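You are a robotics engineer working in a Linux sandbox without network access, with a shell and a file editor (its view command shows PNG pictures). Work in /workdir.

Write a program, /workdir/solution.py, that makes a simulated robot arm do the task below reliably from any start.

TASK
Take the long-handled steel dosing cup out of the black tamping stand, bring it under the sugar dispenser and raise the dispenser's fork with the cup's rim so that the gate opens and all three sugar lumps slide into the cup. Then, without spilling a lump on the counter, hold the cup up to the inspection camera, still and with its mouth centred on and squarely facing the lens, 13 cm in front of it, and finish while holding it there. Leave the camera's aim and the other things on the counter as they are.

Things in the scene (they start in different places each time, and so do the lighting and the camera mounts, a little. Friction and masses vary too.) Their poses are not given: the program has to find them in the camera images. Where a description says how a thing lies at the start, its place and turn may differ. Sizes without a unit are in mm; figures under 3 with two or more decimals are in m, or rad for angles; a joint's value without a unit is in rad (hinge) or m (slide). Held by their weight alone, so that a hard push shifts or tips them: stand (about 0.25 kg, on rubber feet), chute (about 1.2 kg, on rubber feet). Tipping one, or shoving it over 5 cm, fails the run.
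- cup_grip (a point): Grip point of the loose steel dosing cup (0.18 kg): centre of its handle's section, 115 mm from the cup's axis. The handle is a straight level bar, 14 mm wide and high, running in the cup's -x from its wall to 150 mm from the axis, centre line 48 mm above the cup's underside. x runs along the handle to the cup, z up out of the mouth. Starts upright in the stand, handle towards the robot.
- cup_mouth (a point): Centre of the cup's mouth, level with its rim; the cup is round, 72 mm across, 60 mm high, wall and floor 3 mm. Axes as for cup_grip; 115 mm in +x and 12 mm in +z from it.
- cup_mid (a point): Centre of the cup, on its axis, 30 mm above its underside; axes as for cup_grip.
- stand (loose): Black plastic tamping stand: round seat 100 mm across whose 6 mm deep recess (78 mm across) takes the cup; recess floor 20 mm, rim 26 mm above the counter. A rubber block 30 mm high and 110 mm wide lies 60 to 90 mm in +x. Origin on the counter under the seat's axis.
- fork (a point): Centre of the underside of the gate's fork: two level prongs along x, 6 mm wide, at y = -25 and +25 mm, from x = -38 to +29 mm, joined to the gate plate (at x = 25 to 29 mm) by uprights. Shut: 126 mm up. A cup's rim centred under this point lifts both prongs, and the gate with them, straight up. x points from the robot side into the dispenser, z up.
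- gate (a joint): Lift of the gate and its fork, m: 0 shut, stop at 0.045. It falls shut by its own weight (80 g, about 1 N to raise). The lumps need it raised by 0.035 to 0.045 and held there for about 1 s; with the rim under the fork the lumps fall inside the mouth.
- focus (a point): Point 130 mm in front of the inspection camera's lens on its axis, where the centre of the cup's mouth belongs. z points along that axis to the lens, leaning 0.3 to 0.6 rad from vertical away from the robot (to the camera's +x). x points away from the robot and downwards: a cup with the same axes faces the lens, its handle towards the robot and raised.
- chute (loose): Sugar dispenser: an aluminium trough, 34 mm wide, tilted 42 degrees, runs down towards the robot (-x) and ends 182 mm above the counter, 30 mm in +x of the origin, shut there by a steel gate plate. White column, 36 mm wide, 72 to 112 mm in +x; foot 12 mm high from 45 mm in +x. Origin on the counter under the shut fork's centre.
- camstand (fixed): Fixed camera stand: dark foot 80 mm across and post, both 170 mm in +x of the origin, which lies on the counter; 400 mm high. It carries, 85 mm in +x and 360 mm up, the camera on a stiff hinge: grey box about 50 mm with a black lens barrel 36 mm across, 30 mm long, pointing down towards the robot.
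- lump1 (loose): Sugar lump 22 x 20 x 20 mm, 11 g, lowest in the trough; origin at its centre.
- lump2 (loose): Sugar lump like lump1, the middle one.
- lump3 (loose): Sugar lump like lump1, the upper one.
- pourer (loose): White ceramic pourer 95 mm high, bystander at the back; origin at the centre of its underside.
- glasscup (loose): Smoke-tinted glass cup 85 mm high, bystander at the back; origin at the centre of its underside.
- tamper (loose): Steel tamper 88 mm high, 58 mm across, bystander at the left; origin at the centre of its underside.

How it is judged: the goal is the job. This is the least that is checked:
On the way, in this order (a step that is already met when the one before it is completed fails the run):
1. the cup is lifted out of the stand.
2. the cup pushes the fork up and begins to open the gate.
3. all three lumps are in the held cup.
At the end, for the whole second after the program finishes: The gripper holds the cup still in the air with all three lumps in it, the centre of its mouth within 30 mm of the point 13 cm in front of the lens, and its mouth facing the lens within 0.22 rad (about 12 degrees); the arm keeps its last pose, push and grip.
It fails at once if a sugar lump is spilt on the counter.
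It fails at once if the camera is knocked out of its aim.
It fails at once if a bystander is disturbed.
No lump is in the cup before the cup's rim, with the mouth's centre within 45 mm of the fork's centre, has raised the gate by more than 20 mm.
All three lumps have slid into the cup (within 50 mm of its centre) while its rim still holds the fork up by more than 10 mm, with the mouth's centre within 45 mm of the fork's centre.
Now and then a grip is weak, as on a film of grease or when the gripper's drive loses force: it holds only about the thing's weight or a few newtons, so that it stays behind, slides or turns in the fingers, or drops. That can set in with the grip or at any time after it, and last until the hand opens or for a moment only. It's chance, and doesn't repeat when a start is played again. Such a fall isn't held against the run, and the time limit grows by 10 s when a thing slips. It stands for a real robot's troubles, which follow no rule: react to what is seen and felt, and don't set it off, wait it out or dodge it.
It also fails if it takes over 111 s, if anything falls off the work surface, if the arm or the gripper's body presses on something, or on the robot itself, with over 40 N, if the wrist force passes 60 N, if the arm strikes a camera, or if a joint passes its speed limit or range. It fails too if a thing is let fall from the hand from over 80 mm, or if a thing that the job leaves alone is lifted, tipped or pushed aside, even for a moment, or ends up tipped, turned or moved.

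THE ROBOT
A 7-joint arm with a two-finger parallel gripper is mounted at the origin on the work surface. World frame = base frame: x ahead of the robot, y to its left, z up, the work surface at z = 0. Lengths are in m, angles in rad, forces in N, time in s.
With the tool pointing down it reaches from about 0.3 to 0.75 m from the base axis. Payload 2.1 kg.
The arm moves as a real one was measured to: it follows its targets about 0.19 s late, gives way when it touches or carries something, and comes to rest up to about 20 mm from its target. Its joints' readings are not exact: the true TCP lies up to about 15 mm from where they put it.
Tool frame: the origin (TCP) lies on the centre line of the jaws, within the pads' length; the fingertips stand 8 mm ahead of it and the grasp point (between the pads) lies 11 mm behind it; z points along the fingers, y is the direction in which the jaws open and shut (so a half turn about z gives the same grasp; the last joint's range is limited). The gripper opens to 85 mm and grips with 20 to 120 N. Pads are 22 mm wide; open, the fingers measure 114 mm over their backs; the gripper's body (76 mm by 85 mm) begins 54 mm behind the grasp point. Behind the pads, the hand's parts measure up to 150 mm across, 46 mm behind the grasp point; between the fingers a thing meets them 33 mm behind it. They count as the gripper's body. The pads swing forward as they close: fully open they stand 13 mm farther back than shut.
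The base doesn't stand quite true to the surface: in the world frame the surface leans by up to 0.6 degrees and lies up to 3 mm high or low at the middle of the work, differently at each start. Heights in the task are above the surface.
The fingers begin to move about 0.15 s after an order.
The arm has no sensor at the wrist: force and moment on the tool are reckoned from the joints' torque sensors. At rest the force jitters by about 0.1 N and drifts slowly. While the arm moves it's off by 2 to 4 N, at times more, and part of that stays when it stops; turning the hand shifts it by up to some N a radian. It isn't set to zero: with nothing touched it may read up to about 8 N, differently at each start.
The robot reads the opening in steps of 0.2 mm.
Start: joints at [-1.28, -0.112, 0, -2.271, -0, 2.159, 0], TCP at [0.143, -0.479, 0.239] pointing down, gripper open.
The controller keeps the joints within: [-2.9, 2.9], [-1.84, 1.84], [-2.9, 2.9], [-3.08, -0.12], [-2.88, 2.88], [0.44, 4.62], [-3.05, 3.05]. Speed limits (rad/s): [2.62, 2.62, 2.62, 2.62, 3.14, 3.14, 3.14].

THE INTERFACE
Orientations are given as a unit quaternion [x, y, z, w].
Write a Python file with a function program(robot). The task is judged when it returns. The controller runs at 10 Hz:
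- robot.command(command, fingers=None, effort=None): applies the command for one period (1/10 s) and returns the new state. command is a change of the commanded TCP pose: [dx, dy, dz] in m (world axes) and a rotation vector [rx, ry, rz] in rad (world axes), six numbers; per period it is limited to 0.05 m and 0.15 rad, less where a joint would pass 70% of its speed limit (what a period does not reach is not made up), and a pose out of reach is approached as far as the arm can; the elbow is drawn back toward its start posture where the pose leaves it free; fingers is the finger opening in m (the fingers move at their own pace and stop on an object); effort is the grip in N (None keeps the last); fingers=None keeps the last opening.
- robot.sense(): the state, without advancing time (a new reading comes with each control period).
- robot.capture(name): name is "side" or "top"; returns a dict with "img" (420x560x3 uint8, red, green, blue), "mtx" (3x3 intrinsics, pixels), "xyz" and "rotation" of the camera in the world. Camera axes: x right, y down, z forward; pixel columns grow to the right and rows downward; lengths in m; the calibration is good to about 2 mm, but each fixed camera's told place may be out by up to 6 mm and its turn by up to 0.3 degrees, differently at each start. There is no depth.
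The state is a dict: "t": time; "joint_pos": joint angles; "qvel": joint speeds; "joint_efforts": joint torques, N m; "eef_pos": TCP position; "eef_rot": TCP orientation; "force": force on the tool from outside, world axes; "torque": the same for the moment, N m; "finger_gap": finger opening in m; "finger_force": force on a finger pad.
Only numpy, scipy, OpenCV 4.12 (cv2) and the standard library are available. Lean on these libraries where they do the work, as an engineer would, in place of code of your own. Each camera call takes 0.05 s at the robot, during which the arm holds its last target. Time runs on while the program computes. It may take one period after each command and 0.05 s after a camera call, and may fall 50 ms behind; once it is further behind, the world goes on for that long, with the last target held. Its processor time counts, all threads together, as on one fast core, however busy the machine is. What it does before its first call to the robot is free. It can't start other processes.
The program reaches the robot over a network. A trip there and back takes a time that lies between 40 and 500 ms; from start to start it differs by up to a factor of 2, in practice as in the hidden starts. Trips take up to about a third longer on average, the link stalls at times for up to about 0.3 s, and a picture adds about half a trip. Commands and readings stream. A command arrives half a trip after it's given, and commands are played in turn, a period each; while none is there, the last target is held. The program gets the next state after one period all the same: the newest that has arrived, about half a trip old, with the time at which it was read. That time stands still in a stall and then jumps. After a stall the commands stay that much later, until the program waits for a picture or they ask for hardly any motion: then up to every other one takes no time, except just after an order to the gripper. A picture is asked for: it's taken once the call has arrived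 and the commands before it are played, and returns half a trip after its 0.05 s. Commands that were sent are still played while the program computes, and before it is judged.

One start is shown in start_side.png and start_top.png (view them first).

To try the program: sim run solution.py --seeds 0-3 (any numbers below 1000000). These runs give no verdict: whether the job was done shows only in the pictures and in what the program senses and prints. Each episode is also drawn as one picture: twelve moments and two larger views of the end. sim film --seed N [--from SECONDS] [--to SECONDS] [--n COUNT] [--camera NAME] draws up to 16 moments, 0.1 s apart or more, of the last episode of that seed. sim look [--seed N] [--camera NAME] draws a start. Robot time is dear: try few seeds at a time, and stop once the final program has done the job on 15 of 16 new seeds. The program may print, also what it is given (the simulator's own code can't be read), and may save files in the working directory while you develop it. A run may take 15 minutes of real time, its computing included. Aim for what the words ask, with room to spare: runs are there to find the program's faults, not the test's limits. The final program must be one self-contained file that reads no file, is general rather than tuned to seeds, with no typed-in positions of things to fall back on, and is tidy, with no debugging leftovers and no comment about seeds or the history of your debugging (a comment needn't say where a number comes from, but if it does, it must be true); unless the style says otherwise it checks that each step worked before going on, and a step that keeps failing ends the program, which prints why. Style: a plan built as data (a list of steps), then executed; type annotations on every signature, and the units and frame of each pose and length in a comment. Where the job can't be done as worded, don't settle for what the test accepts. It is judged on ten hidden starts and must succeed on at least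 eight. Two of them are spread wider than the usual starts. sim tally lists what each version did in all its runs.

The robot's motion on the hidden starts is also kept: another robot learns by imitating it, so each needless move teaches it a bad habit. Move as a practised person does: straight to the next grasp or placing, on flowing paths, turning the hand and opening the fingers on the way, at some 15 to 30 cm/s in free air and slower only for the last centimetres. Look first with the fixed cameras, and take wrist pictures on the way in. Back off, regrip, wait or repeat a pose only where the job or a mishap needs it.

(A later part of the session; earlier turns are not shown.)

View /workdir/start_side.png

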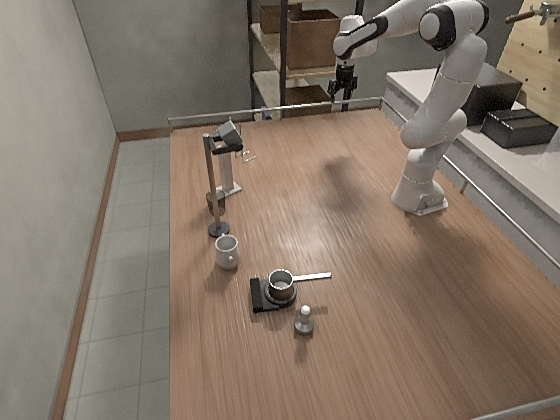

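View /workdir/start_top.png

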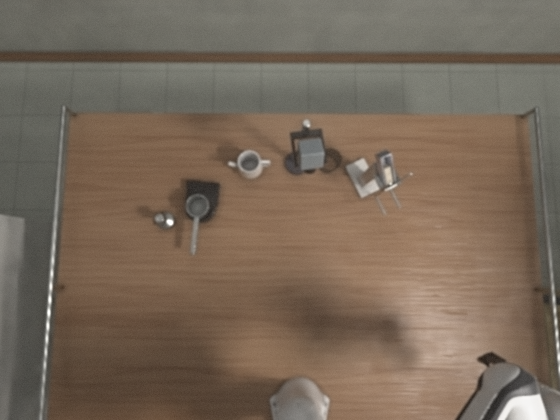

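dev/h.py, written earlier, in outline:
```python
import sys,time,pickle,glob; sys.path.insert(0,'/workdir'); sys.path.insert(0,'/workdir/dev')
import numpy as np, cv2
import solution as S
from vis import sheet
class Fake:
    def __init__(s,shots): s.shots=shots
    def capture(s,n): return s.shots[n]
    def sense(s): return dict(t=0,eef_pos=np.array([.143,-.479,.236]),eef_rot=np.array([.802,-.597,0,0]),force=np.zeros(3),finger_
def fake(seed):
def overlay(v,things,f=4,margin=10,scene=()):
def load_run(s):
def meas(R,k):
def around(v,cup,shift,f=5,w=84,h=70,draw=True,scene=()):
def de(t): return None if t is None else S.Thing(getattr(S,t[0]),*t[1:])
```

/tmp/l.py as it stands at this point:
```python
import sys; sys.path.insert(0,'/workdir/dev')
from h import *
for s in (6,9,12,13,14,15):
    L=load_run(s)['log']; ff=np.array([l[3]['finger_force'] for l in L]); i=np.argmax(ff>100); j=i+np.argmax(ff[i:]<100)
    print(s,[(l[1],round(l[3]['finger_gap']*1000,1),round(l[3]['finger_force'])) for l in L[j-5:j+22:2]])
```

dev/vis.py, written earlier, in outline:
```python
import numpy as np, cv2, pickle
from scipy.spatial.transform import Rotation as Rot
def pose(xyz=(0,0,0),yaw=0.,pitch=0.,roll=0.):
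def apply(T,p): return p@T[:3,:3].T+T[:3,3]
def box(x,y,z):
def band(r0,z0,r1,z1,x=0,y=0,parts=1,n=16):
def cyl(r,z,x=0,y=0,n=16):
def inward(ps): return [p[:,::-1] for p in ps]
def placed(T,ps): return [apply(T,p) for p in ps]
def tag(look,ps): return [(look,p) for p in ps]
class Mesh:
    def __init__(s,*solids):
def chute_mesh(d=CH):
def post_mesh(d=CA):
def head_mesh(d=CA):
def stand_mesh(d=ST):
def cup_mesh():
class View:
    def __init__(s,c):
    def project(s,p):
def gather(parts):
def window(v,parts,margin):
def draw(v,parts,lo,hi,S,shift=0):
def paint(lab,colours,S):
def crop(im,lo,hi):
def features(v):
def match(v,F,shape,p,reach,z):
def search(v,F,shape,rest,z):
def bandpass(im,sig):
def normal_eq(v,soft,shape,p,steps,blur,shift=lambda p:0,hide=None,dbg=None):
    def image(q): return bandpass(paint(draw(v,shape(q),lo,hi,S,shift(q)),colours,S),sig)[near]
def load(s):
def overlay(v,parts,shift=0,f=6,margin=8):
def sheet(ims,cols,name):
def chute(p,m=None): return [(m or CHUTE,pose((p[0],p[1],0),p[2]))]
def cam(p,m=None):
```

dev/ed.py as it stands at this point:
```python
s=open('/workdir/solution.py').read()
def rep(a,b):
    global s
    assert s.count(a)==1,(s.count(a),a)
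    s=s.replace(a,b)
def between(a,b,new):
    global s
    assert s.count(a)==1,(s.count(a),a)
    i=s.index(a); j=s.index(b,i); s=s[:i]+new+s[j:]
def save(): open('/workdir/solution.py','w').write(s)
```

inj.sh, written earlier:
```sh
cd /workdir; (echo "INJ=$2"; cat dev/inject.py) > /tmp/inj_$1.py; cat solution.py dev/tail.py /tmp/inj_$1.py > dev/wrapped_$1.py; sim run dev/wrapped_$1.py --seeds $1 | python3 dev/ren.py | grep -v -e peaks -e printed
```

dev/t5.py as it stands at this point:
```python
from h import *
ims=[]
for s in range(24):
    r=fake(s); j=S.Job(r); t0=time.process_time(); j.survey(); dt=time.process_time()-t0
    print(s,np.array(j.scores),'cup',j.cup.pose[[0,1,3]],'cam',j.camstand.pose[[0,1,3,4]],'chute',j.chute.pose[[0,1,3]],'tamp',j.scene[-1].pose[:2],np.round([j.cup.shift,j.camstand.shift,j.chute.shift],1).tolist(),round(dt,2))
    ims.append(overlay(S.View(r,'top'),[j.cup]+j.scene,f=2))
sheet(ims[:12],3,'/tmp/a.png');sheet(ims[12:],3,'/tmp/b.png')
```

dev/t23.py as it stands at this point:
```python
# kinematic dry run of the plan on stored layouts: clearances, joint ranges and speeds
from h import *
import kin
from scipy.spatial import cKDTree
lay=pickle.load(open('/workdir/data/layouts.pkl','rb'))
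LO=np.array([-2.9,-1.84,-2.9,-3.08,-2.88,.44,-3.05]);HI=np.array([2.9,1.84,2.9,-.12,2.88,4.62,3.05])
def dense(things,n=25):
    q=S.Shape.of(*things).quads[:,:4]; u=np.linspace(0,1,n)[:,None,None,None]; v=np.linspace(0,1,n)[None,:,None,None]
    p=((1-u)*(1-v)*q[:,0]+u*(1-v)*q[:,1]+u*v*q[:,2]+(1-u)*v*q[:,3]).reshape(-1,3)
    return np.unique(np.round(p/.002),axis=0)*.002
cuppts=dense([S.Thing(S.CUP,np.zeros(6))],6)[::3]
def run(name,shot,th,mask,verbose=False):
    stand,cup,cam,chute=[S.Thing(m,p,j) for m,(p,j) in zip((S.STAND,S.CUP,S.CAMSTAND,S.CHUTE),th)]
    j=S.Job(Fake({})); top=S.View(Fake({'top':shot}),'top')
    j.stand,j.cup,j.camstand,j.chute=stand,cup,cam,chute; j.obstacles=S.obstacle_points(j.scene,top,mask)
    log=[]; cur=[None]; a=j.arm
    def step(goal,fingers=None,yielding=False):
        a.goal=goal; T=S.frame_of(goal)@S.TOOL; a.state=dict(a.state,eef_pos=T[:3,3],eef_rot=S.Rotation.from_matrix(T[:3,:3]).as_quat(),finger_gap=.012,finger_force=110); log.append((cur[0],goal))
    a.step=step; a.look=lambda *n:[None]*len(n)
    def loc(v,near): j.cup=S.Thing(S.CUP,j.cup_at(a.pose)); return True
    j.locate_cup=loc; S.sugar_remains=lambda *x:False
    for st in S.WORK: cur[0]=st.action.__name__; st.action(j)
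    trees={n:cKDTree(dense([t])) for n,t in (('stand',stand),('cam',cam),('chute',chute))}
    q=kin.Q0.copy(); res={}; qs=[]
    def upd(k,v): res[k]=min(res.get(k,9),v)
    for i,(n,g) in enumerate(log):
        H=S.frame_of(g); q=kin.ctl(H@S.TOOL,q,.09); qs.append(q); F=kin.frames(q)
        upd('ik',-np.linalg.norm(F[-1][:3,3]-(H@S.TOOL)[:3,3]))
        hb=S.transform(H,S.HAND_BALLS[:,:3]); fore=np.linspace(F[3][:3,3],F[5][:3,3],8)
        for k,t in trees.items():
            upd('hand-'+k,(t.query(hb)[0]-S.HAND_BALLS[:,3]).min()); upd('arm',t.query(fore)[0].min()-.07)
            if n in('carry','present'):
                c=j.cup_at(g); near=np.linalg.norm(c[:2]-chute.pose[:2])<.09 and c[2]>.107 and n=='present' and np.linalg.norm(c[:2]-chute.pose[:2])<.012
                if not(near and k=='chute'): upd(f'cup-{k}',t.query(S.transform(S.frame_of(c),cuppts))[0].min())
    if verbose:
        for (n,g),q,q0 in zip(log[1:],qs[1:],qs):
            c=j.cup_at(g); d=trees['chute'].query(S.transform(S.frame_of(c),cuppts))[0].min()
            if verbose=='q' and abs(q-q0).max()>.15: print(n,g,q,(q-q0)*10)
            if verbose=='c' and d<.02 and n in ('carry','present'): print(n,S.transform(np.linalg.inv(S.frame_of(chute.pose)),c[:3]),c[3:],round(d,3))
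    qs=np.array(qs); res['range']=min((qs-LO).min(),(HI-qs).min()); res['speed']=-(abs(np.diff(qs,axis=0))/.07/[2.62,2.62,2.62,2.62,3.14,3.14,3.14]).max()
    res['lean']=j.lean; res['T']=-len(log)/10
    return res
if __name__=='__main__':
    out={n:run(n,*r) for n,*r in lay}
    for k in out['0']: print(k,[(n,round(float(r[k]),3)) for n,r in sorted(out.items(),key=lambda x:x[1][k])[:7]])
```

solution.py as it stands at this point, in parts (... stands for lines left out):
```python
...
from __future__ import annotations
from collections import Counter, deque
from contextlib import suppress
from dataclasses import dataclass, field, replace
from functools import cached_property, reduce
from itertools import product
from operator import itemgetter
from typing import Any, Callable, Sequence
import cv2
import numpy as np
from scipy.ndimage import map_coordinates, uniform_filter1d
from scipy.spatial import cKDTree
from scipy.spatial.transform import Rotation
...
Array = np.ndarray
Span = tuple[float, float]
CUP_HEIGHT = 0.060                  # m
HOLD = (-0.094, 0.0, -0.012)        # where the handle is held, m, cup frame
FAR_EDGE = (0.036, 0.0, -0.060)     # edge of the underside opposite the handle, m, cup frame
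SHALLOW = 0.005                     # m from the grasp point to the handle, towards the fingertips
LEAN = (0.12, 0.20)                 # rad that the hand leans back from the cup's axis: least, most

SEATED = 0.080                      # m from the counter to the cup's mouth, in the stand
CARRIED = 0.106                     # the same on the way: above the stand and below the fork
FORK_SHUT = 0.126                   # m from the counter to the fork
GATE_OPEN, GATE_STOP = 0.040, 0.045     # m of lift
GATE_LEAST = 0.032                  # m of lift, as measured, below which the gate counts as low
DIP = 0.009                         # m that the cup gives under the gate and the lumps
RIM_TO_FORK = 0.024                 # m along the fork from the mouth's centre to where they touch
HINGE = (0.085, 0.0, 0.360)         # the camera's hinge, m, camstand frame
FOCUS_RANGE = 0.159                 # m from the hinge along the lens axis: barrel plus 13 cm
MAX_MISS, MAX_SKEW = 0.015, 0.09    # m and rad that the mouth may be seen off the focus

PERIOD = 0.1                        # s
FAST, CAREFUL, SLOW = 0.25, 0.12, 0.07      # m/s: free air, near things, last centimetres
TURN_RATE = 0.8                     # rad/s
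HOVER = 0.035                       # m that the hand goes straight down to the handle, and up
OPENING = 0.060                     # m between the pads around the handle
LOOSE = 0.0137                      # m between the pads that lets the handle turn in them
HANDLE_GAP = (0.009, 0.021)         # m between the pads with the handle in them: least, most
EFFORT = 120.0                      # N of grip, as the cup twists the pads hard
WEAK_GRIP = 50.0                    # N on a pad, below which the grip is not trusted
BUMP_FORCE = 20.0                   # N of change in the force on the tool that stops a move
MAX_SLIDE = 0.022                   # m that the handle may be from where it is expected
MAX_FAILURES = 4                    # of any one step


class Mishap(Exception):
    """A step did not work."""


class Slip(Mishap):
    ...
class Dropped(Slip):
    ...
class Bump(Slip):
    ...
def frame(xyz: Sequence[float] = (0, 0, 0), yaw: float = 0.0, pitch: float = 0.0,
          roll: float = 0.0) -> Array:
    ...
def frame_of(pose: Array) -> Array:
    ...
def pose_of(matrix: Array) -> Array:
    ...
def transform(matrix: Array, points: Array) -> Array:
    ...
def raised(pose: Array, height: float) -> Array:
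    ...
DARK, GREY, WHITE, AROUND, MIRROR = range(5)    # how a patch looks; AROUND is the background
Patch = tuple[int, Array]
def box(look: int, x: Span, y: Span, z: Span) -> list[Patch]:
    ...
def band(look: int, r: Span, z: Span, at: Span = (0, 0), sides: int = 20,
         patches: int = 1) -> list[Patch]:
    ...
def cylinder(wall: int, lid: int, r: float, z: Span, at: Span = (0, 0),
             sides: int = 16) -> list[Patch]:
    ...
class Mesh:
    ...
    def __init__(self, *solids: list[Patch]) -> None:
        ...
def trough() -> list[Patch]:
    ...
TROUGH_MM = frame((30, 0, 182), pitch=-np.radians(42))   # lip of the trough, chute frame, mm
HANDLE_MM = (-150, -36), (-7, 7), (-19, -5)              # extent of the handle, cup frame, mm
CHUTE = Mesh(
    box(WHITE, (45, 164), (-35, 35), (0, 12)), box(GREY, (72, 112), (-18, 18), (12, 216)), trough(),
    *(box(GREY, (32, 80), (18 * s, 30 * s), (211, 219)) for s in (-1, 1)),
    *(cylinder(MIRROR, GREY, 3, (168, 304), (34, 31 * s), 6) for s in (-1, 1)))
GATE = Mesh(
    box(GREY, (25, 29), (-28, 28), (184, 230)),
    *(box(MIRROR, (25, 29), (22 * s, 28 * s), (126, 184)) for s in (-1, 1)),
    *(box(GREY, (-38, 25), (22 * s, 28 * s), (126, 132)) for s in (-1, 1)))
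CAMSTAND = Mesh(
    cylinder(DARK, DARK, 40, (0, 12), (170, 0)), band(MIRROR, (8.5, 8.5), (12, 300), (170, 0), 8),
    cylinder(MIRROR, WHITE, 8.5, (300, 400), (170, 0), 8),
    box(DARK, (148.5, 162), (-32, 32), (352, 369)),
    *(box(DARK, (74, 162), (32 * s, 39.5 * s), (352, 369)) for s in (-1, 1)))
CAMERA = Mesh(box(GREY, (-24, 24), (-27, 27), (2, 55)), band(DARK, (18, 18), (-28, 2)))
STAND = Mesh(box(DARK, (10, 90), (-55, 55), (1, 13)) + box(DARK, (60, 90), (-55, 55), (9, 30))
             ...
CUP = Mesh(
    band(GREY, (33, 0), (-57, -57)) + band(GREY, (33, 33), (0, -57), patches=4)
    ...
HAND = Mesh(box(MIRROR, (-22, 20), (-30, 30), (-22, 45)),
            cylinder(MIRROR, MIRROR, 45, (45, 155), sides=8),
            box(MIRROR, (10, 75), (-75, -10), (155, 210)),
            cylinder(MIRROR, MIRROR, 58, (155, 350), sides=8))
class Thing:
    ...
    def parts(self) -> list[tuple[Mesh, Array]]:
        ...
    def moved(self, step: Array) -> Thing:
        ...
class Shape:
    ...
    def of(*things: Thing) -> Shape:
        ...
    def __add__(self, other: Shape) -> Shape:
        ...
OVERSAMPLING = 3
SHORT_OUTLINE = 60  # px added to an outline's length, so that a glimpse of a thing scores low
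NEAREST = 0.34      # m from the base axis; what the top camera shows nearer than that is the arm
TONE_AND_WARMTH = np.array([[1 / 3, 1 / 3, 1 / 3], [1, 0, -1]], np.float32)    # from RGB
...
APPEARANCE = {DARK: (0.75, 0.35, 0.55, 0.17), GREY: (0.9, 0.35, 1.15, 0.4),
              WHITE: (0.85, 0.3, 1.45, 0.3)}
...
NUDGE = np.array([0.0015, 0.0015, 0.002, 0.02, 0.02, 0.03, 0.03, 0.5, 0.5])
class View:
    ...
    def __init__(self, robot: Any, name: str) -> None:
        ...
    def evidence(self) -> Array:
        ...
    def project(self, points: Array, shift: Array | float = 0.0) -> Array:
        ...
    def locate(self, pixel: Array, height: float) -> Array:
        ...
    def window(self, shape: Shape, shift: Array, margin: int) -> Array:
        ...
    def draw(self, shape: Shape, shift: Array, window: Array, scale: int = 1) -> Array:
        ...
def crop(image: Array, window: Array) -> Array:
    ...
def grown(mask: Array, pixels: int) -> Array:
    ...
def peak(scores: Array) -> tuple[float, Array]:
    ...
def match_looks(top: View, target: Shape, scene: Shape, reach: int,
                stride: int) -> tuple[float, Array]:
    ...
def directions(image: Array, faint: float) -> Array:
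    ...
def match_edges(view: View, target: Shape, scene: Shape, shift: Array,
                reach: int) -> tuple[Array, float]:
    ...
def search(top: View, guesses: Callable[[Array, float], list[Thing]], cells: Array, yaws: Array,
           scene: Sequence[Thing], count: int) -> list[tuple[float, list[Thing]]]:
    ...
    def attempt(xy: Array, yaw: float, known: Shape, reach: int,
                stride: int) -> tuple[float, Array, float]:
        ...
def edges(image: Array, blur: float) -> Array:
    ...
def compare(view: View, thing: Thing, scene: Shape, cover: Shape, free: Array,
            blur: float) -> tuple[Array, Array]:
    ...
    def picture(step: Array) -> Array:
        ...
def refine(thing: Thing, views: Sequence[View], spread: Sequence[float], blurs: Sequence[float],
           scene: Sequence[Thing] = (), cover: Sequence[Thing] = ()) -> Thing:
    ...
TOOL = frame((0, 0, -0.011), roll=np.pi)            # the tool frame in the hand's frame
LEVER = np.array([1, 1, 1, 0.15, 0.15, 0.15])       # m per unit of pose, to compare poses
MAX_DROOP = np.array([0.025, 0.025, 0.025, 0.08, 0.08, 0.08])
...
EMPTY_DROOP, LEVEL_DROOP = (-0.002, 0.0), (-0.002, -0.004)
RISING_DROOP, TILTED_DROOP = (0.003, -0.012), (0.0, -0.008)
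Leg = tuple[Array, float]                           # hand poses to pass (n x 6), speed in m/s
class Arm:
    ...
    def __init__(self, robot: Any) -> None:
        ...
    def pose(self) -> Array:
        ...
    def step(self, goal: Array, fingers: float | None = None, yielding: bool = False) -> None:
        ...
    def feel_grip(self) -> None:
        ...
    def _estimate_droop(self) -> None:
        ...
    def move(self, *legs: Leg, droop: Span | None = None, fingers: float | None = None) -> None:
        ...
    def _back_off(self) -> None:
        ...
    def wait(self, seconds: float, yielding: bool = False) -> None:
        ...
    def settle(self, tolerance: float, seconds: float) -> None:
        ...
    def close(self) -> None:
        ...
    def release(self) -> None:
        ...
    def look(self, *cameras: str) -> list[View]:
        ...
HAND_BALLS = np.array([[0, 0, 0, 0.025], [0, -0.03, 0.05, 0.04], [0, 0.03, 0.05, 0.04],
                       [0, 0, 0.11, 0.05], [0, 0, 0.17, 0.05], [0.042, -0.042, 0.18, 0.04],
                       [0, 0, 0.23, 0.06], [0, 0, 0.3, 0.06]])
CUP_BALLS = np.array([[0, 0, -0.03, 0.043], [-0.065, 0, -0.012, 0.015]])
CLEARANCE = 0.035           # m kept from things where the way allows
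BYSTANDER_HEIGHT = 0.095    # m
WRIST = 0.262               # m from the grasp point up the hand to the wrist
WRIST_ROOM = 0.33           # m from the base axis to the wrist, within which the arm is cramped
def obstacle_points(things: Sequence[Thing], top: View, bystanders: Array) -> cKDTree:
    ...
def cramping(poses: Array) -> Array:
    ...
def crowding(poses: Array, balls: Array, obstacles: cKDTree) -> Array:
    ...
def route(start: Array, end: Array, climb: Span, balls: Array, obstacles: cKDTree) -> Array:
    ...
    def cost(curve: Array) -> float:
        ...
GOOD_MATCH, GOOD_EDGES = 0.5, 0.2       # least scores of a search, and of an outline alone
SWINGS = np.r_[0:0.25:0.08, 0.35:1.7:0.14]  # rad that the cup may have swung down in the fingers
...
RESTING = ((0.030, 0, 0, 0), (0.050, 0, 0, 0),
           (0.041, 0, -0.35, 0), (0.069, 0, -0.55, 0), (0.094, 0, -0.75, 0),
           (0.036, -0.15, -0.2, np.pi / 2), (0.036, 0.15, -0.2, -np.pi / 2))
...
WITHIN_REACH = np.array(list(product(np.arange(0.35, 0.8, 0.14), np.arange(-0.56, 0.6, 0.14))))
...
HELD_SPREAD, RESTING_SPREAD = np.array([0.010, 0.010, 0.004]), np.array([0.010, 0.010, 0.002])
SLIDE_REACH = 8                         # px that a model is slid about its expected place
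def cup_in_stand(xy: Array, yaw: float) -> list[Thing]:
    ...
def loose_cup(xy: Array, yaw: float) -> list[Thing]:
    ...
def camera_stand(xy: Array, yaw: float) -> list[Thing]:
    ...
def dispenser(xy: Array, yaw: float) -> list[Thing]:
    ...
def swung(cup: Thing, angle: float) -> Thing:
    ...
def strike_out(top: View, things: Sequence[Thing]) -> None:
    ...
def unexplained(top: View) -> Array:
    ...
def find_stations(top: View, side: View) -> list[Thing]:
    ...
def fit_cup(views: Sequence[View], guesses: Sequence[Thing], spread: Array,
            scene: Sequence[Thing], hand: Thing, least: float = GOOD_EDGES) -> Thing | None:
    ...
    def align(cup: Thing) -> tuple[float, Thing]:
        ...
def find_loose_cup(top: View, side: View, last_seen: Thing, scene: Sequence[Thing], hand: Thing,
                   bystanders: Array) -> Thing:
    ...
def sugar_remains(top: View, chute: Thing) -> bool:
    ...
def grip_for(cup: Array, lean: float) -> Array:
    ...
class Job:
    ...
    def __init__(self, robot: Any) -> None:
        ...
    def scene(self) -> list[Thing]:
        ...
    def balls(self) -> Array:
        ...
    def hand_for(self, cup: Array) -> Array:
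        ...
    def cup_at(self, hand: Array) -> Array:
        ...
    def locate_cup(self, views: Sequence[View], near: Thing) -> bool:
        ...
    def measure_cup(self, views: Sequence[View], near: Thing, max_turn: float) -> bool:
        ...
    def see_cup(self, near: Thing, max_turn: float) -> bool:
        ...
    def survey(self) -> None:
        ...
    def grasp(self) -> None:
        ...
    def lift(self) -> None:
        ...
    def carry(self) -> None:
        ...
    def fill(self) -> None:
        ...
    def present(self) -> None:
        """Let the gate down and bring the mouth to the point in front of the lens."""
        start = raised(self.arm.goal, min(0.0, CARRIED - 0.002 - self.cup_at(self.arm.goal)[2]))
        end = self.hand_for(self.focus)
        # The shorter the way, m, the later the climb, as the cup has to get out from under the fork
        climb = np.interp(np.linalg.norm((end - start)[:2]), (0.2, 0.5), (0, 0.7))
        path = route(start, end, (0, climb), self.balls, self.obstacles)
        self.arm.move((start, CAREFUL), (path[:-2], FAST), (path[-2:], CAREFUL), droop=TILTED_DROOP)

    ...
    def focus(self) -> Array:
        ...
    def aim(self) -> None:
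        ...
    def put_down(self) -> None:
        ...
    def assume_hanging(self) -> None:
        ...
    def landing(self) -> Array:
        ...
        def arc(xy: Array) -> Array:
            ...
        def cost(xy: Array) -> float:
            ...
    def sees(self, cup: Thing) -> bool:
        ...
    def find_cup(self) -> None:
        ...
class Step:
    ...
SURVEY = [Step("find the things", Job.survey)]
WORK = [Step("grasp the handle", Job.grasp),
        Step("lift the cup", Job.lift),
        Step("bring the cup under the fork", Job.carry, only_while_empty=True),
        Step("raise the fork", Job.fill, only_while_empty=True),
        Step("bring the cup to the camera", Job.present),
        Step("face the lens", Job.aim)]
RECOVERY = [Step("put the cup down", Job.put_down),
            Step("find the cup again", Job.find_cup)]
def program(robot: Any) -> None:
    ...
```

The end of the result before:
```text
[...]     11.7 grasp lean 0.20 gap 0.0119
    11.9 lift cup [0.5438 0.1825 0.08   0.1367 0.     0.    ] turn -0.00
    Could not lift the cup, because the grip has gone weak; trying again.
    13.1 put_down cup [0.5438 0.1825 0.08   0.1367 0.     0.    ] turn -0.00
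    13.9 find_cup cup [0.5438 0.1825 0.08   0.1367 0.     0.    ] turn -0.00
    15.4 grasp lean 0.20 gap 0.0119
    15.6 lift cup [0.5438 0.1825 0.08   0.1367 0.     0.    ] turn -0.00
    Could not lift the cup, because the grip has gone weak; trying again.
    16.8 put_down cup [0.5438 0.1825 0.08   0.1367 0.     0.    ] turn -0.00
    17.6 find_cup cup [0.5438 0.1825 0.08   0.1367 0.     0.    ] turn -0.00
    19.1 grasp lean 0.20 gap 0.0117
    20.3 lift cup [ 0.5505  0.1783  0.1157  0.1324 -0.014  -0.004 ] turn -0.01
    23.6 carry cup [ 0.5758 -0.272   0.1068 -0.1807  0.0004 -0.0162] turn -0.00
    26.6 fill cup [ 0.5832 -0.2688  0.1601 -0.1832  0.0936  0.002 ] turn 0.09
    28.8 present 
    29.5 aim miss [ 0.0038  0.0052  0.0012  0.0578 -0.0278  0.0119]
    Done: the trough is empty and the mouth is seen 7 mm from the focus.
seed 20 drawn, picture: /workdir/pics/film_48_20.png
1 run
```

```bash
cd /workdir/dev && cat > /tmp/l.py <<'E'
import sys; sys.path.insert(0,'/workdir/dev')
from h import *
for s,t0,t1 in ((20,10.2,19.8),(18,6.5,8.6)):
    L=load_run(s)['log']
    for l in L:
        if t0<l[3]['t']<t1: print(round(l[3]['t'],1),l[1],l[2],round(l[3]['finger_gap']*1000,1),round(l[3]['finger_force']),l[3]['force'].round(1),l[3]['eef_pos'])
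    print()
E
OMP_NUM_THREADS=1 python3 /tmp/l.py
```

```text
10.4 0.06 120.0 60.0 0 [ 0.7 -5.4  0.8] [0.451 0.168 0.063]
10.5 None None 60.0 0 [ 0.8 -5.3  0.7] [0.451 0.168 0.063]
10.6 None None 60.0 0 [ 0.8 -5.4  0.7] [0.451 0.168 0.063]
10.7 None None 60.0 0 [ 0.9 -5.4  0.7] [0.451 0.168 0.063]
10.8 None None 60.0 0 [ 0.3 -5.5  0.8] [0.451 0.168 0.063]
10.9 None None 60.0 0 [ 0.1 -5.6  0.7] [0.451 0.168 0.063]
11.0 0.0 120.0 60.0 0 [-0.2 -5.3  0.6] [0.451 0.169 0.063]
11.1 None None 60.0 0 [-0.7 -6.1  0.8] [0.451 0.168 0.063]
11.2 None None 60.0 0 [-0.6 -5.8  0.9] [0.451 0.168 0.063]
11.3 None None 60.0 0 [-0.9 -5.6  1. ] [0.451 0.168 0.063]
11.4 None None 46.7 0 [-0.5 -5.7  0.9] [0.451 0.168 0.063]
11.5 None None 31.7 0 [-0.3 -5.8  0. ] [0.452 0.168 0.063]
11.6 None None 16.6 0 [-0.3 -5.4  0.2] [0.452 0.168 0.063]
11.7 None None 11.9 117 [-0.1 -4.8  0.8] [0.452 0.169 0.063]
11.8 None None 11.9 117 [-0.3 -3.6  0.2] [0.452 0.169 0.063]
11.9 None None 13.5 26 [-0.1 -4.7  0.2] [0.452 0.17  0.063]
12.0 0.0137 120.0 13.9 9 [-0.6 -4.6  0.5] [0.452 0.17  0.063]
12.1 None None 13.9 9 [-0.5 -5.  -0.2] [0.452 0.17  0.063]
12.2 None None 13.9 9 [-1.9 -5.7 -1.4] [0.452 0.171 0.065]
12.3 None None 13.9 9 [-0.4 -6.3 -0.3] [0.454 0.172 0.067]
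12.4 None None 13.7 13 [-0.6 -5.9 -0.3] [0.454 0.171 0.067]
12.5 None None 13.7 13 [-0.9 -5.6 -0.8] [0.453 0.171 0.067]
12.6 0.06 120.0 13.7 13 [-0.9 -5.5 -0.6] [0.453 0.171 0.067]
12.7 None None 13.7 13 [-0.5 -5.4  0.2] [0.453 0.171 0.066]
12.8 None None 13.7 13 [-0.8 -5.1 -0.1] [0.453 0.171 0.066]
12.9 None None 13.7 13 [-0.4 -5.4 -0.2] [0.453 0.171 0.066]
13.0 None None 27.1 0 [-1.2 -5.8 -1.1] [0.453 0.171 0.065]
13.1 None None 42.0 0 [-1.3 -5.1 -0.2] [0.452 0.17  0.064]
14.1 0.06 120.0 60.0 0 [-1.1 -4.3 -0.3] [0.452 0.17  0.063]
14.2 None None 60.0 0 [-1.2 -4.3 -0.3] [0.452 0.17  0.063]
14.3 None None 60.0 0 [-1.2 -4.2 -0.2] [0.452 0.17  0.063]
14.4 None None 60.0 0 [-1.2 -4.3 -0.2] [0.452 0.17  0.063]
14.5 None None 60.0 0 [-1.  -4.2 -0.2] [0.452 0.17  0.063]
14.6 None None 60.0 0 [-1.2 -4.4 -0.2] [0.452 0.17  0.063]
14.7 0.0 120.0 60.0 0 [-1.1 -4.4 -0.3] [0.452 0.17  0.063]
14.8 None None 60.0 0 [-1.1 -4.3 -0.3] [0.452 0.17  0.063]
14.9 None None 60.0 0 [-1.4 -4.2 -0.3] [0.452 0.17  0.063]
15.0 None None 60.0 0 [-1.1 -4.5 -0.2] [0.452 0.17  0.063]
15.1 None None 46.7 0 [-0.9 -4.6 -0.2] [0.452 0.17  0.063]
15.2 None None 31.7 0 [-0.8 -4.6 -0.1] [0.452 0.17  0.063]
15.3 None None 16.6 1 [-1.2 -3.9 -0.1] [0.452 0.17  0.063]
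15.4 None None 11.9 117 [-0.8 -5.1  1.1] [0.452 0.17  0.063]
15.5 None None 11.7 117 [-1.1 -4.   0.7] [0.452 0.17  0.063]
15.6 None None 13.5 26 [-1.2 -4.4  0.1] [0.452 0.17  0.063]
15.7 0.0137 120.0 13.9 6 [-0.7 -4.5  0.4] [0.452 0.171 0.063]
15.8 None None 13.9 6 [-0.1 -4.2  0.1] [0.452 0.171 0.063]
15.9 None None 13.9 5 [-0.9 -6.  -0.1] [0.453 0.171 0.065]
16.0 None None 11.5 120 [ 0.8 -5.4 -1. ] [0.454 0.172 0.067]
16.1 None None 13.7 13 [ 0.7 -5.2 -1. ] [0.453 0.171 0.066]
16.2 None None 13.7 13 [ 1.4 -4.8  0.3] [0.453 0.171 0.065]
16.3 0.06 120.0 13.7 13 [ 1.1 -4.7  0. ] [0.453 0.171 0.065]
16.4 None None 13.7 13 [ 1.  -5.   0.1] [0.453 0.171 0.065]
16.5 None None 13.7 13 [ 0.7 -4.9  0.5] [0.453 0.171 0.065]
16.6 None None 13.7 13 [ 0.6 -5.1  0.6] [0.453 0.171 0.065]
16.7 None None 27.1 0 [ 0.9 -5.1 -0.6] [0.453 0.171 0.065]
16.8 None None 42.0 0 [ 0.4 -5.3 -0.8] [0.453 0.17  0.064]
17.8 0.06 120.0 60.0 0 [ 0.5 -5.7 -1. ] [0.452 0.17  0.063]
17.9 None None 60.0 0 [ 0.5 -5.9 -1. ] [0.452 0.17  0.063]
18.0 None None 60.0 0 [ 0.5 -5.7 -1. ] [0.452 0.17  0.063]
18.1 None None 60.0 0 [ 0.4 -5.8 -1. ] [0.452 0.17  0.063]
18.2 None None 60.0 0 [ 0.4 -5.8 -0.9] [0.452 0.17  0.063]
18.3 None None 60.0 0 [ 0.5 -5.9 -0.7] [0.452 0.17  0.063]
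18.4 0.0 120.0 60.0 0 [ 0.3 -5.9 -1. ] [0.452 0.17  0.063]
18.5 None None 60.0 0 [ 0.3 -5.9 -0.8] [0.452 0.17  0.063]
18.6 None None 60.0 0 [ 0.3 -5.9 -0.7] [0.452 0.17  0.063]
18.7 None None 60.0 0 [ 0.5 -5.8 -0.5] [0.452 0.17  0.063]
18.8 None None 46.7 0 [ 0.3 -5.6 -0.5] [0.452 0.17  0.063]
18.9 None None 31.7 0 [ 0.6 -5.5 -0.8] [0.452 0.17  0.063]
19.0 None None 16.6 0 [ 1.  -5.3 -1.1] [0.452 0.17  0.063]
19.1 None None 11.7 117 [ 0.6 -5.5  1.5] [0.452 0.171 0.063]
19.2 None None 11.7 117 [ 0.4 -4.7  1.7] [0.452 0.171 0.063]
19.3 None None 11.7 117 [ 0.5 -4.7  1.8] [0.452 0.171 0.063]
19.4 None None 11.7 117 [ 0.7 -4.7  1.7] [0.452 0.171 0.063]
19.5 None None 11.7 117 [ 1.4 -4.6  0.4] [0.452 0.171 0.063]
19.6 None None 11.7 117 [ 0.6 -3.8 -2.3] [0.453 0.171 0.065]
19.7 None None 11.7 117 [ 1.  -4.9 -3.3] [0.454 0.171 0.066]

6.5 None None 60.0 0 [-0.4 -6.   0.2] [0.4   0.205 0.069]
6.6 None None 60.0 0 [-1.2 -5.6  0.3] [0.4   0.206 0.065]
6.7 None None 60.0 0 [-1.1 -6.1  1.4] [0.4   0.207 0.063]
6.8 None None 60.0 0 [-1.2 -5.8  0.2] [0.401 0.208 0.063]
6.9 None None 45.5 0 [-1.1 -5.1 -0.2] [0.402 0.208 0.063]
7.0 None None 31.7 0 [-1.5 -5.7  0.8] [0.403 0.209 0.063]
7.1 None None 16.6 1 [-1.4 -5.4  0.8] [0.403 0.21  0.063]
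7.2 None None 11.9 117 [-2.5 -6.1  3.2] [0.403 0.211 0.063]
7.3 None None 11.9 117 [-1.9 -5.5  2. ] [0.404 0.211 0.063]
7.4 None None 13.5 26 [-2.  -6.5  1.3] [0.404 0.212 0.063]
7.5 0.0137 120.0 13.9 5 [-1.8 -6.4  0.7] [0.404 0.212 0.063]
7.6 None None 13.9 5 [-1.7 -6.2  0.2] [0.403 0.212 0.062]
7.7 None None 13.9 5 [-1.7 -7.   0.1] [0.403 0.213 0.062]
7.8 None None 13.9 5 [-1.9 -6.1 -0.5] [0.403 0.215 0.065]
7.9 None None 11.5 120 [-1.6 -6.7 -0.2] [0.404 0.216 0.068]
8.0 None None 13.7 12 [-2.3 -5.5 -1.6] [0.404 0.215 0.067]
8.1 0.06 120.0 13.7 12 [-2.1 -5.2 -0.4] [0.404 0.213 0.066]
8.2 None None 13.7 13 [-1.4 -3.9  1.9] [0.404 0.212 0.065]
8.3 None None 13.7 13 [-1.  -4.3  3. ] [0.404 0.212 0.065]
8.4 None None 13.7 13 [-1.3 -4.8  3.5] [0.404 0.212 0.065]
8.5 None None 14.3 0 [-0.1 -4.4  1.5] [0.404 0.212 0.064]
```

```bash
cd /workdir && sed -i 's/^MAX_FAILURES = 4 /MAX_FAILURES = 6 /' solution.py; bash dev/inj.sh 21 "('carry',12,999,0.0139)" & bash dev/inj.sh 22 "('fill',1,999,0.0139)" > /tmp/o22.txt & bash dev/inj.sh 23 "('present',14,4,0.0139)" > /tmp/o23.txt; wait; cat /tmp/o22.txt /tmp/o23.txt; sim tally | tail -6
```

```text
seed 21: ran (29.62 s, 2.65 s of it while the program computed)
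    0.7 survey cup [ 0.5358 -0.2491 -0.3092] cam [0.5113 0.0704 0.0694] 0.37 chute [ 0.5328  0.2453 -0.3041]
    5.4 grasp lean 0.20 gap 0.0123
    6.6 lift cup [ 0.5408 -0.2447  0.113  -0.3449  0.0339 -0.0021] turn 0.03
    INJECT ('carry', 12, 999, 0.0139)
    8.3 carry cup [ 0.5408 -0.2447  0.113  -0.3449  0.0339 -0.0021] turn 0.03
    Could not bring the cup under the fork, because the grip has gone weak; trying again.
    12.2 put_down cup [ 0.4945  0.0951  0.0676 -0.2702  0.3979  0.0063] turn 0.42
    14.9 find_cup cup [ 0.4714  0.1001  0.0634 -0.2885 -0.0002  0.    ] turn 0.42
    18.3 grasp lean 0.20 gap 0.0117
    19.6 lift cup [ 0.475   0.1099  0.1063 -0.3031  0.0475  0.0026] turn 0.05
    21.8 carry cup [ 0.5248  0.242   0.1096 -0.3056  0.0118  0.0129] turn 0.05
    24.9 fill cup [ 0.5328  0.2465  0.164  -0.2814  0.0394  0.0001] turn 0.09
    27.4 present 
    28.1 aim miss [ 0.0039  0.0007 -0.0021  0.0307 -0.0133 -0.009 ]
    Done: the trough is empty and the mouth is seen 4 mm from the focus.
seed 21 drawn, picture: /workdir/pics/film_50_21.png
1 run
seed 22: ran (37.08 s, 2.67 s of it while the program computed)
    0.8 survey cup [ 0.5696 -0.3646  0.049 ] cam [ 0.6044 -0.0388 -0.1774] 0.46 chute [0.5812 0.2981 0.2625]
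    5.4 grasp lean 0.20 gap 0.0121
    6.7 lift cup [ 0.5723 -0.3631  0.1119  0.0554  0.0333 -0.0053] turn 0.04
    11.1 carry cup [0.5765 0.2869 0.1103 0.2754 0.0161 0.0126] turn 0.06
    INJECT ('fill', 1, 999, 0.0139)
    11.7 fill cup [0.5765 0.2869 0.1103 0.2754 0.0161 0.0126] turn 0.06
    Could not raise the fork, because the grip has gone weak; trying again.
    16.2 put_down cup [0.5726 0.3009 0.0736 0.3218 0.577  0.0019] turn 0.64
    19.3 find_cup cup [0.5323 0.2899 0.0581 0.253  0.0218 0.    ] turn 0.64
    22.8 grasp lean 0.20 gap 0.0117
    24.2 lift cup [ 0.5424  0.2882  0.1086  0.2357  0.0034 -0.0027] turn 0.01
    26.0 carry cup [ 0.5657  0.297   0.1171  0.2747 -0.0215  0.0002] turn -0.00
    29.2 fill cup [ 0.5884  0.2941  0.1482  0.2971  0.2173 -0.002 ] turn 0.22
    Could not raise the fork, because the gate is not up far enough; trying again.
    31.7 fill cup [ 0.5826  0.3011  0.1675  0.2631  0.0297 -0.0127] turn 0.21
    34.5 present 
    35.5 aim miss [ 0.002   0.0066  0.0031  0.0405 -0.0397 -0.007 ]
    Done: the trough is empty and the mouth is seen 8 mm from the focus.
seed 22 drawn, picture: /workdir/pics/film_49_22.png
1 run
seed 23: ran (36.44 s, 2.42 s of it while the program computed)
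    1.0 survey cup [ 0.6161  0.2659 -0.1794] cam [ 0.615  -0.3455 -0.0627] 0.50 chute [0.6401 0.007  0.131 ]
    7.4 grasp lean 0.20 gap 0.0123
    8.8 lift cup [ 0.6211  0.2728  0.1175 -0.157  -0.0065  0.0111] turn 0.01
    11.8 carry cup [ 0.6313  0.0016  0.1007  0.1136  0.0605 -0.003 ] turn 0.05
    15.2 fill cup [ 0.6426  0.0061  0.1698  0.0785  0.039  -0.0007] turn 0.10
    INJECT ('present', 14, 4, 0.0139)
    17.2 present 
    Could not bring the cup to the camera, because the grip has gone weak; trying again.
    23.5 put_down cup [ 0.5868 -0.263   0.0942 -0.0362  1.1765  0.0041] turn 1.01
    26.6 find_cup cup [ 0.531  -0.2541  0.062  -0.0306  0.0107  0.    ] turn 1.01
    30.2 grasp lean 0.20 gap 0.0119
    31.6 lift cup [ 0.5405 -0.2482  0.1079  0.01   -0.0268  0.0014] turn -0.02
    33.3 present 
    34.9 aim miss [ 0.0031 -0.0015 -0.0047 -0.027   0.0212  0.0041]
    Done: the trough is empty and the mouth is seen 6 mm from the focus.
seed 23 drawn, picture: /workdir/pics/film_51_23.png
1 run
version 15, dev/wrapped_19.py: 1 runs, on seeds 19; peak wrist force 3 N, highest fall 45 mm, largest shift of a thing to be left alone 0 mm
version 16, dev/wrapped_20.py: 1 runs, on seeds 20; peak wrist force 4 N, highest fall 48 mm, largest shift of a thing to be left alone 5 mm
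version 17, dev/wrapped_21.py: 1 runs, on seeds 21; peak wrist force 4 N, highest fall 51 mm, largest shift of a thing to be left alone 2 mm
version 18, dev/wrapped_22.py: 1 runs, on seeds 22; peak wrist force 4 N, highest fall 56 mm, largest shift of a thing to be left alone 0 mm
version 19, dev/wrapped_23.py: 1 runs, on seeds 23; peak wrist force 8 N, highest fall 61 mm, largest shift of a thing to be left alone 2 mm
The program as it stands hasn't run.
```

```bash
cd /workdir/dev && cat > ends.py <<'E'
# zoomed end views (top, side) of film pictures
import sys,cv2,numpy as np
from vis import sheet
ims=[]
for f in sys.argv[1:]:
    im=cv2.imread(f)[675:]
    a=im[90:330,90:510]; b=im[60:400,600+170:600+470]
    a=cv2.resize(a,None,fx=1.7,fy=1.7,interpolation=cv2.INTER_CUBIC); b=cv2.resize(b,None,fx=1.2,fy=1.2,interpolation=cv2.INTER_CUBIC)
    im=np.hstack([a,b]); cv2.putText(im,f.split('/')[-1],(3,14),0,.5,(0,255,255)); ims.append(im)
sheet(ims,2 if len(ims)>3 else 1,'/tmp/a.png')
E
python3 ends.py ../pics/film_50_21.png ../pics/film_49_22.png ../pics/film_51_23.png
```

View /tmp/a.png

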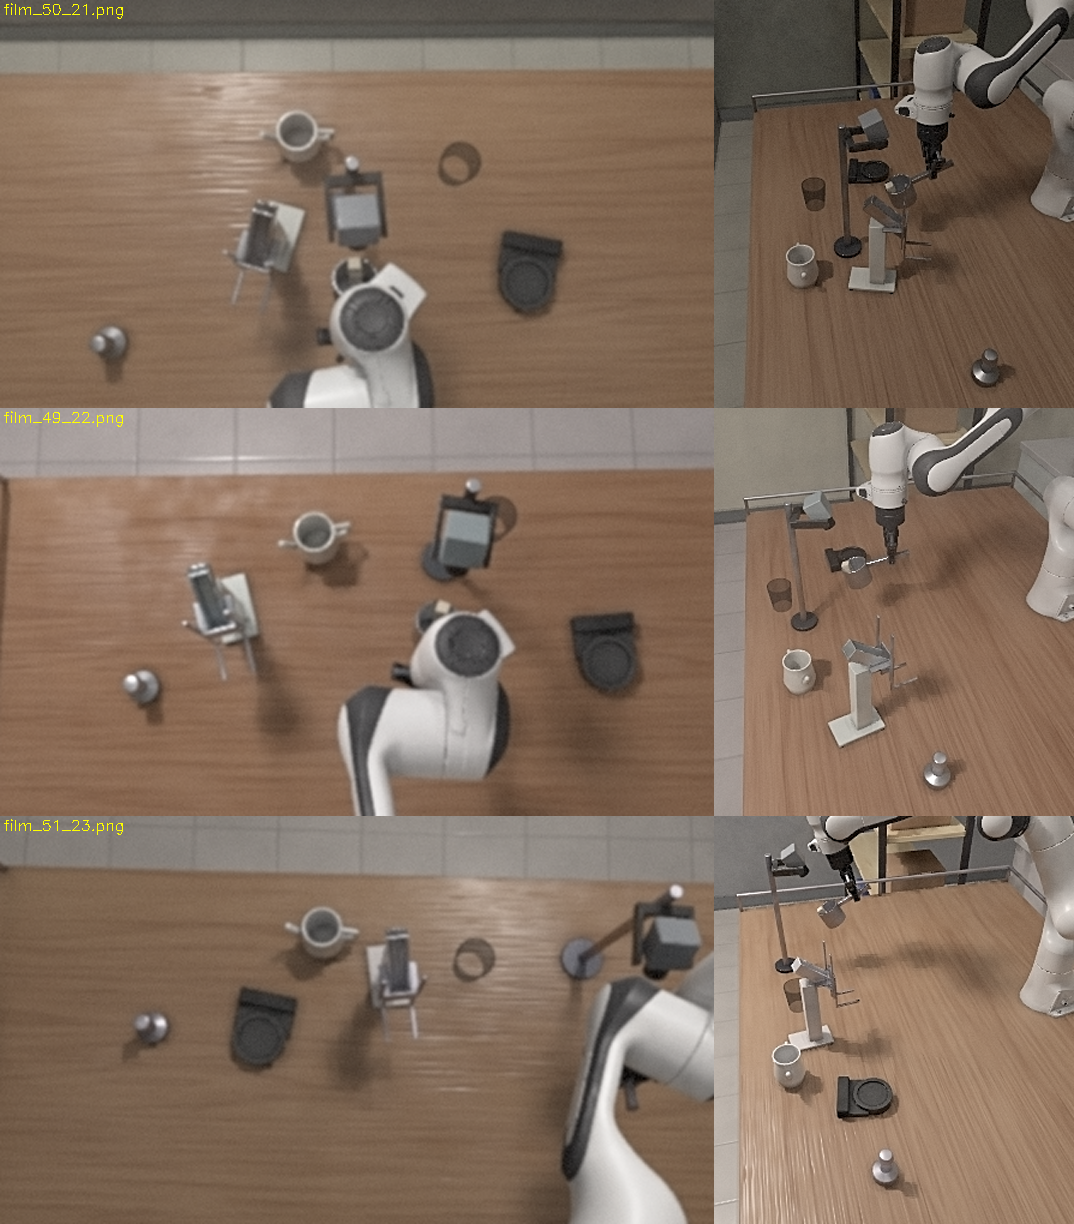

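```bash
cd /workdir/dev && cat > t25.py <<'E'
from h import *
ims=[]
for s in sys.argv[1:]:
    R=load_run(s); k=len(R['meas'])-1
    views,g,sp,scene,hand,cup=meas(R,k); v=[v for v in views if v.is_side][0]
    cup=cup or g[0]
    c=v.project(cup.pose[:3]-[0,0,.01],cup.shift).astype(int); w=np.array([c-22,c+22])
    im=cv2.resize(S.crop(v.rgb,w),None,fx=7,fy=7,interpolation=cv2.INTER_CUBIC)[...,::-1].copy()
    im=np.clip(im*(110/im.mean()),0,255).astype(np.uint8)
    a=np.linspace(0,6.28,24)
    for p in v.project(S.transform(S.frame_of(cup.pose),np.c_[.036*np.cos(a),.036*np.sin(a),0*a]),cup.shift): cv2.circle(im,((p-w[0]+.5)*7).astype(int).tolist(),1,(0,255,0),-1)
    cv2.putText(im,f'{s} {cup.pose[4]:.2f}',(3,14),0,.5,(0,255,255)); ims.append(im)
sheet(ims,5,'/tmp/a.png')
E
OMP_NUM_THREADS=1 python3 t25.py 4 5 7 8 10 11 13 16 17 18 19 20 21 22 23
```

View /tmp/a.png

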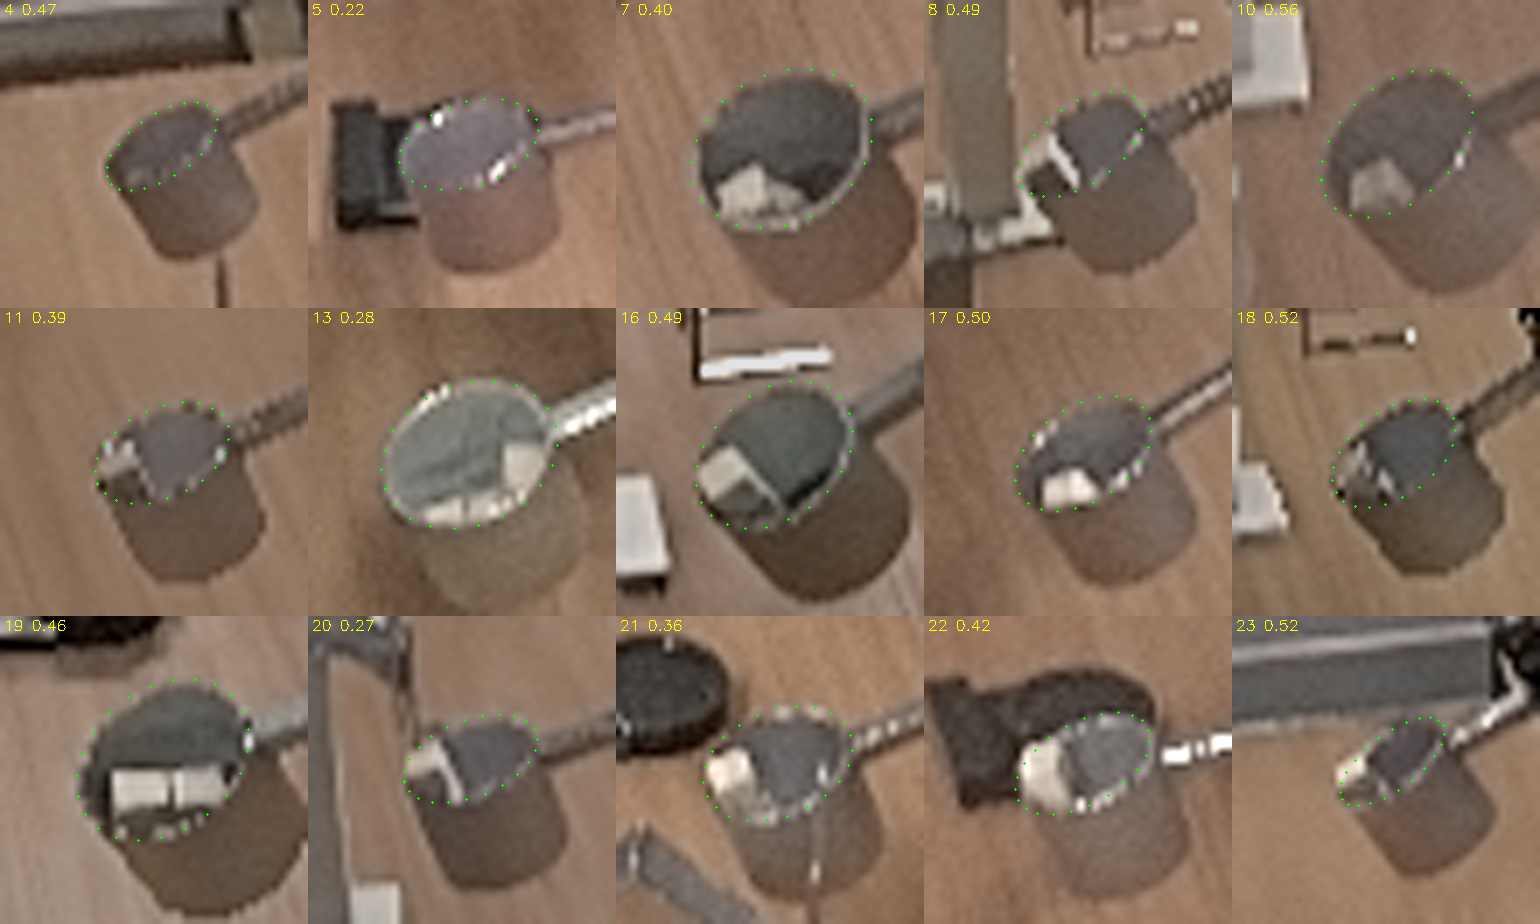

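```bash
cd /workdir && cat > /tmp/e.py <<'E'
import sys,re; sys.path.insert(0,'/workdir/dev')
import ed
ed.rep('''        start = raised(self.arm.goal, min(0.0, CARRIED - 0.002 - self.cup_at(self.arm.goal)[2]))
        end = self.hand_for(self.focus)
''','''        start, end = self.arm.goal, self.hand_for(self.focus)
        if self.cup.pose[2] > FORK_SHUT:
            clear = transform(frame_of(self.chute.pose), np.array(CLEAR_OF_FORK))
            start = self.hand_for(np.r_[clear, self.cup_at(start)[3:]])
''')
ed.rep('''RIM_TO_FORK = 0.024 ''','''CLEAR_OF_FORK = (-0.025, 0, 0.098)  # where piled lumps miss the prongs: mouth, m, chute frame
RIM_TO_FORK = 0.024 ''')
ed.save()
E
python3 /tmp/e.py; cd dev; python3 - <<'E'
s=open('t23.py').read()
s=s.replace("    if verbose:\n","""    tower=np.array([[x,y,.009] for x in np.linspace(-.025,.03,12) for y in np.linspace(-.015,.015,7)])
    for n,g in log:
        c=j.cup_at(g)
        if n=='present' and abs(S.transform(np.linalg.inv(S.frame_of(chute.pose)),c[:3])[1])>.008: upd('tower',trees['chute'].query(S.transform(S.frame_of(c),tower))[0].min())
    if verbose:
""")
s=s.replace("<.012\n","<.03\n")
open('t23.py','w').write(s)
E
cat > /tmp/l.py <<'E'
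import sys; sys.path.insert(0,'/workdir/dev')
from t23 import *
out={n:run(n,*r) for n,*r in lay}
for k in ('speed','hand-cam','hand-chute','cup-chute','tower','cup-stand','cup-cam','range'): print(k,[(n,round(float(r[k]),3)) for n,r in sorted(out.items(),key=lambda x:x[1][k])[:7]])
E
OMP_NUM_THREADS=1 python3 /tmp/l.py
```

```text
speed [('157', -0.946), ('102', -0.84), ('21', -0.776), ('125', -0.764), ('152', -0.747), ('121', -0.74), ('13', -0.739)]
hand-cam [('124', 0.023), ('133', 0.026), ('102', 0.026), ('105', 0.026), ('116', 0.026), ('137', 0.026), ('20', 0.026)]
hand-chute [('101', 0.023), ('124', 0.025), ('157', 0.025), ('13', 0.025), ('4', 0.026), ('9', 0.026), ('129', 0.026)]
cup-chute [('16', 0.015), ('139', 0.015), ('159', 0.017), ('119', 0.017), ('143', 0.017), ('126', 0.018), ('3', 0.018)]
tower [('136', 0.01), ('139', 0.01), ('16', 0.01), ('0', 0.01), ('137', 0.01), ('119', 0.01), ('143', 0.01)]
cup-stand [('3', 0.018), ('136', 0.021), ('125', 0.021), ('156', 0.021), ('119', 0.023), ('149', 0.023), ('155', 0.024)]
cup-cam [('148', 0.039), ('17', 0.047), ('11', 0.055), ('111', 0.058), ('132', 0.072), ('110', 0.074), ('138', 0.083)]
range [('124', 0.102), ('7', 0.122), ('11', 0.164), ('154', 0.184), ('18', 0.184), ('125', 0.184), ('143', 0.184)]
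```

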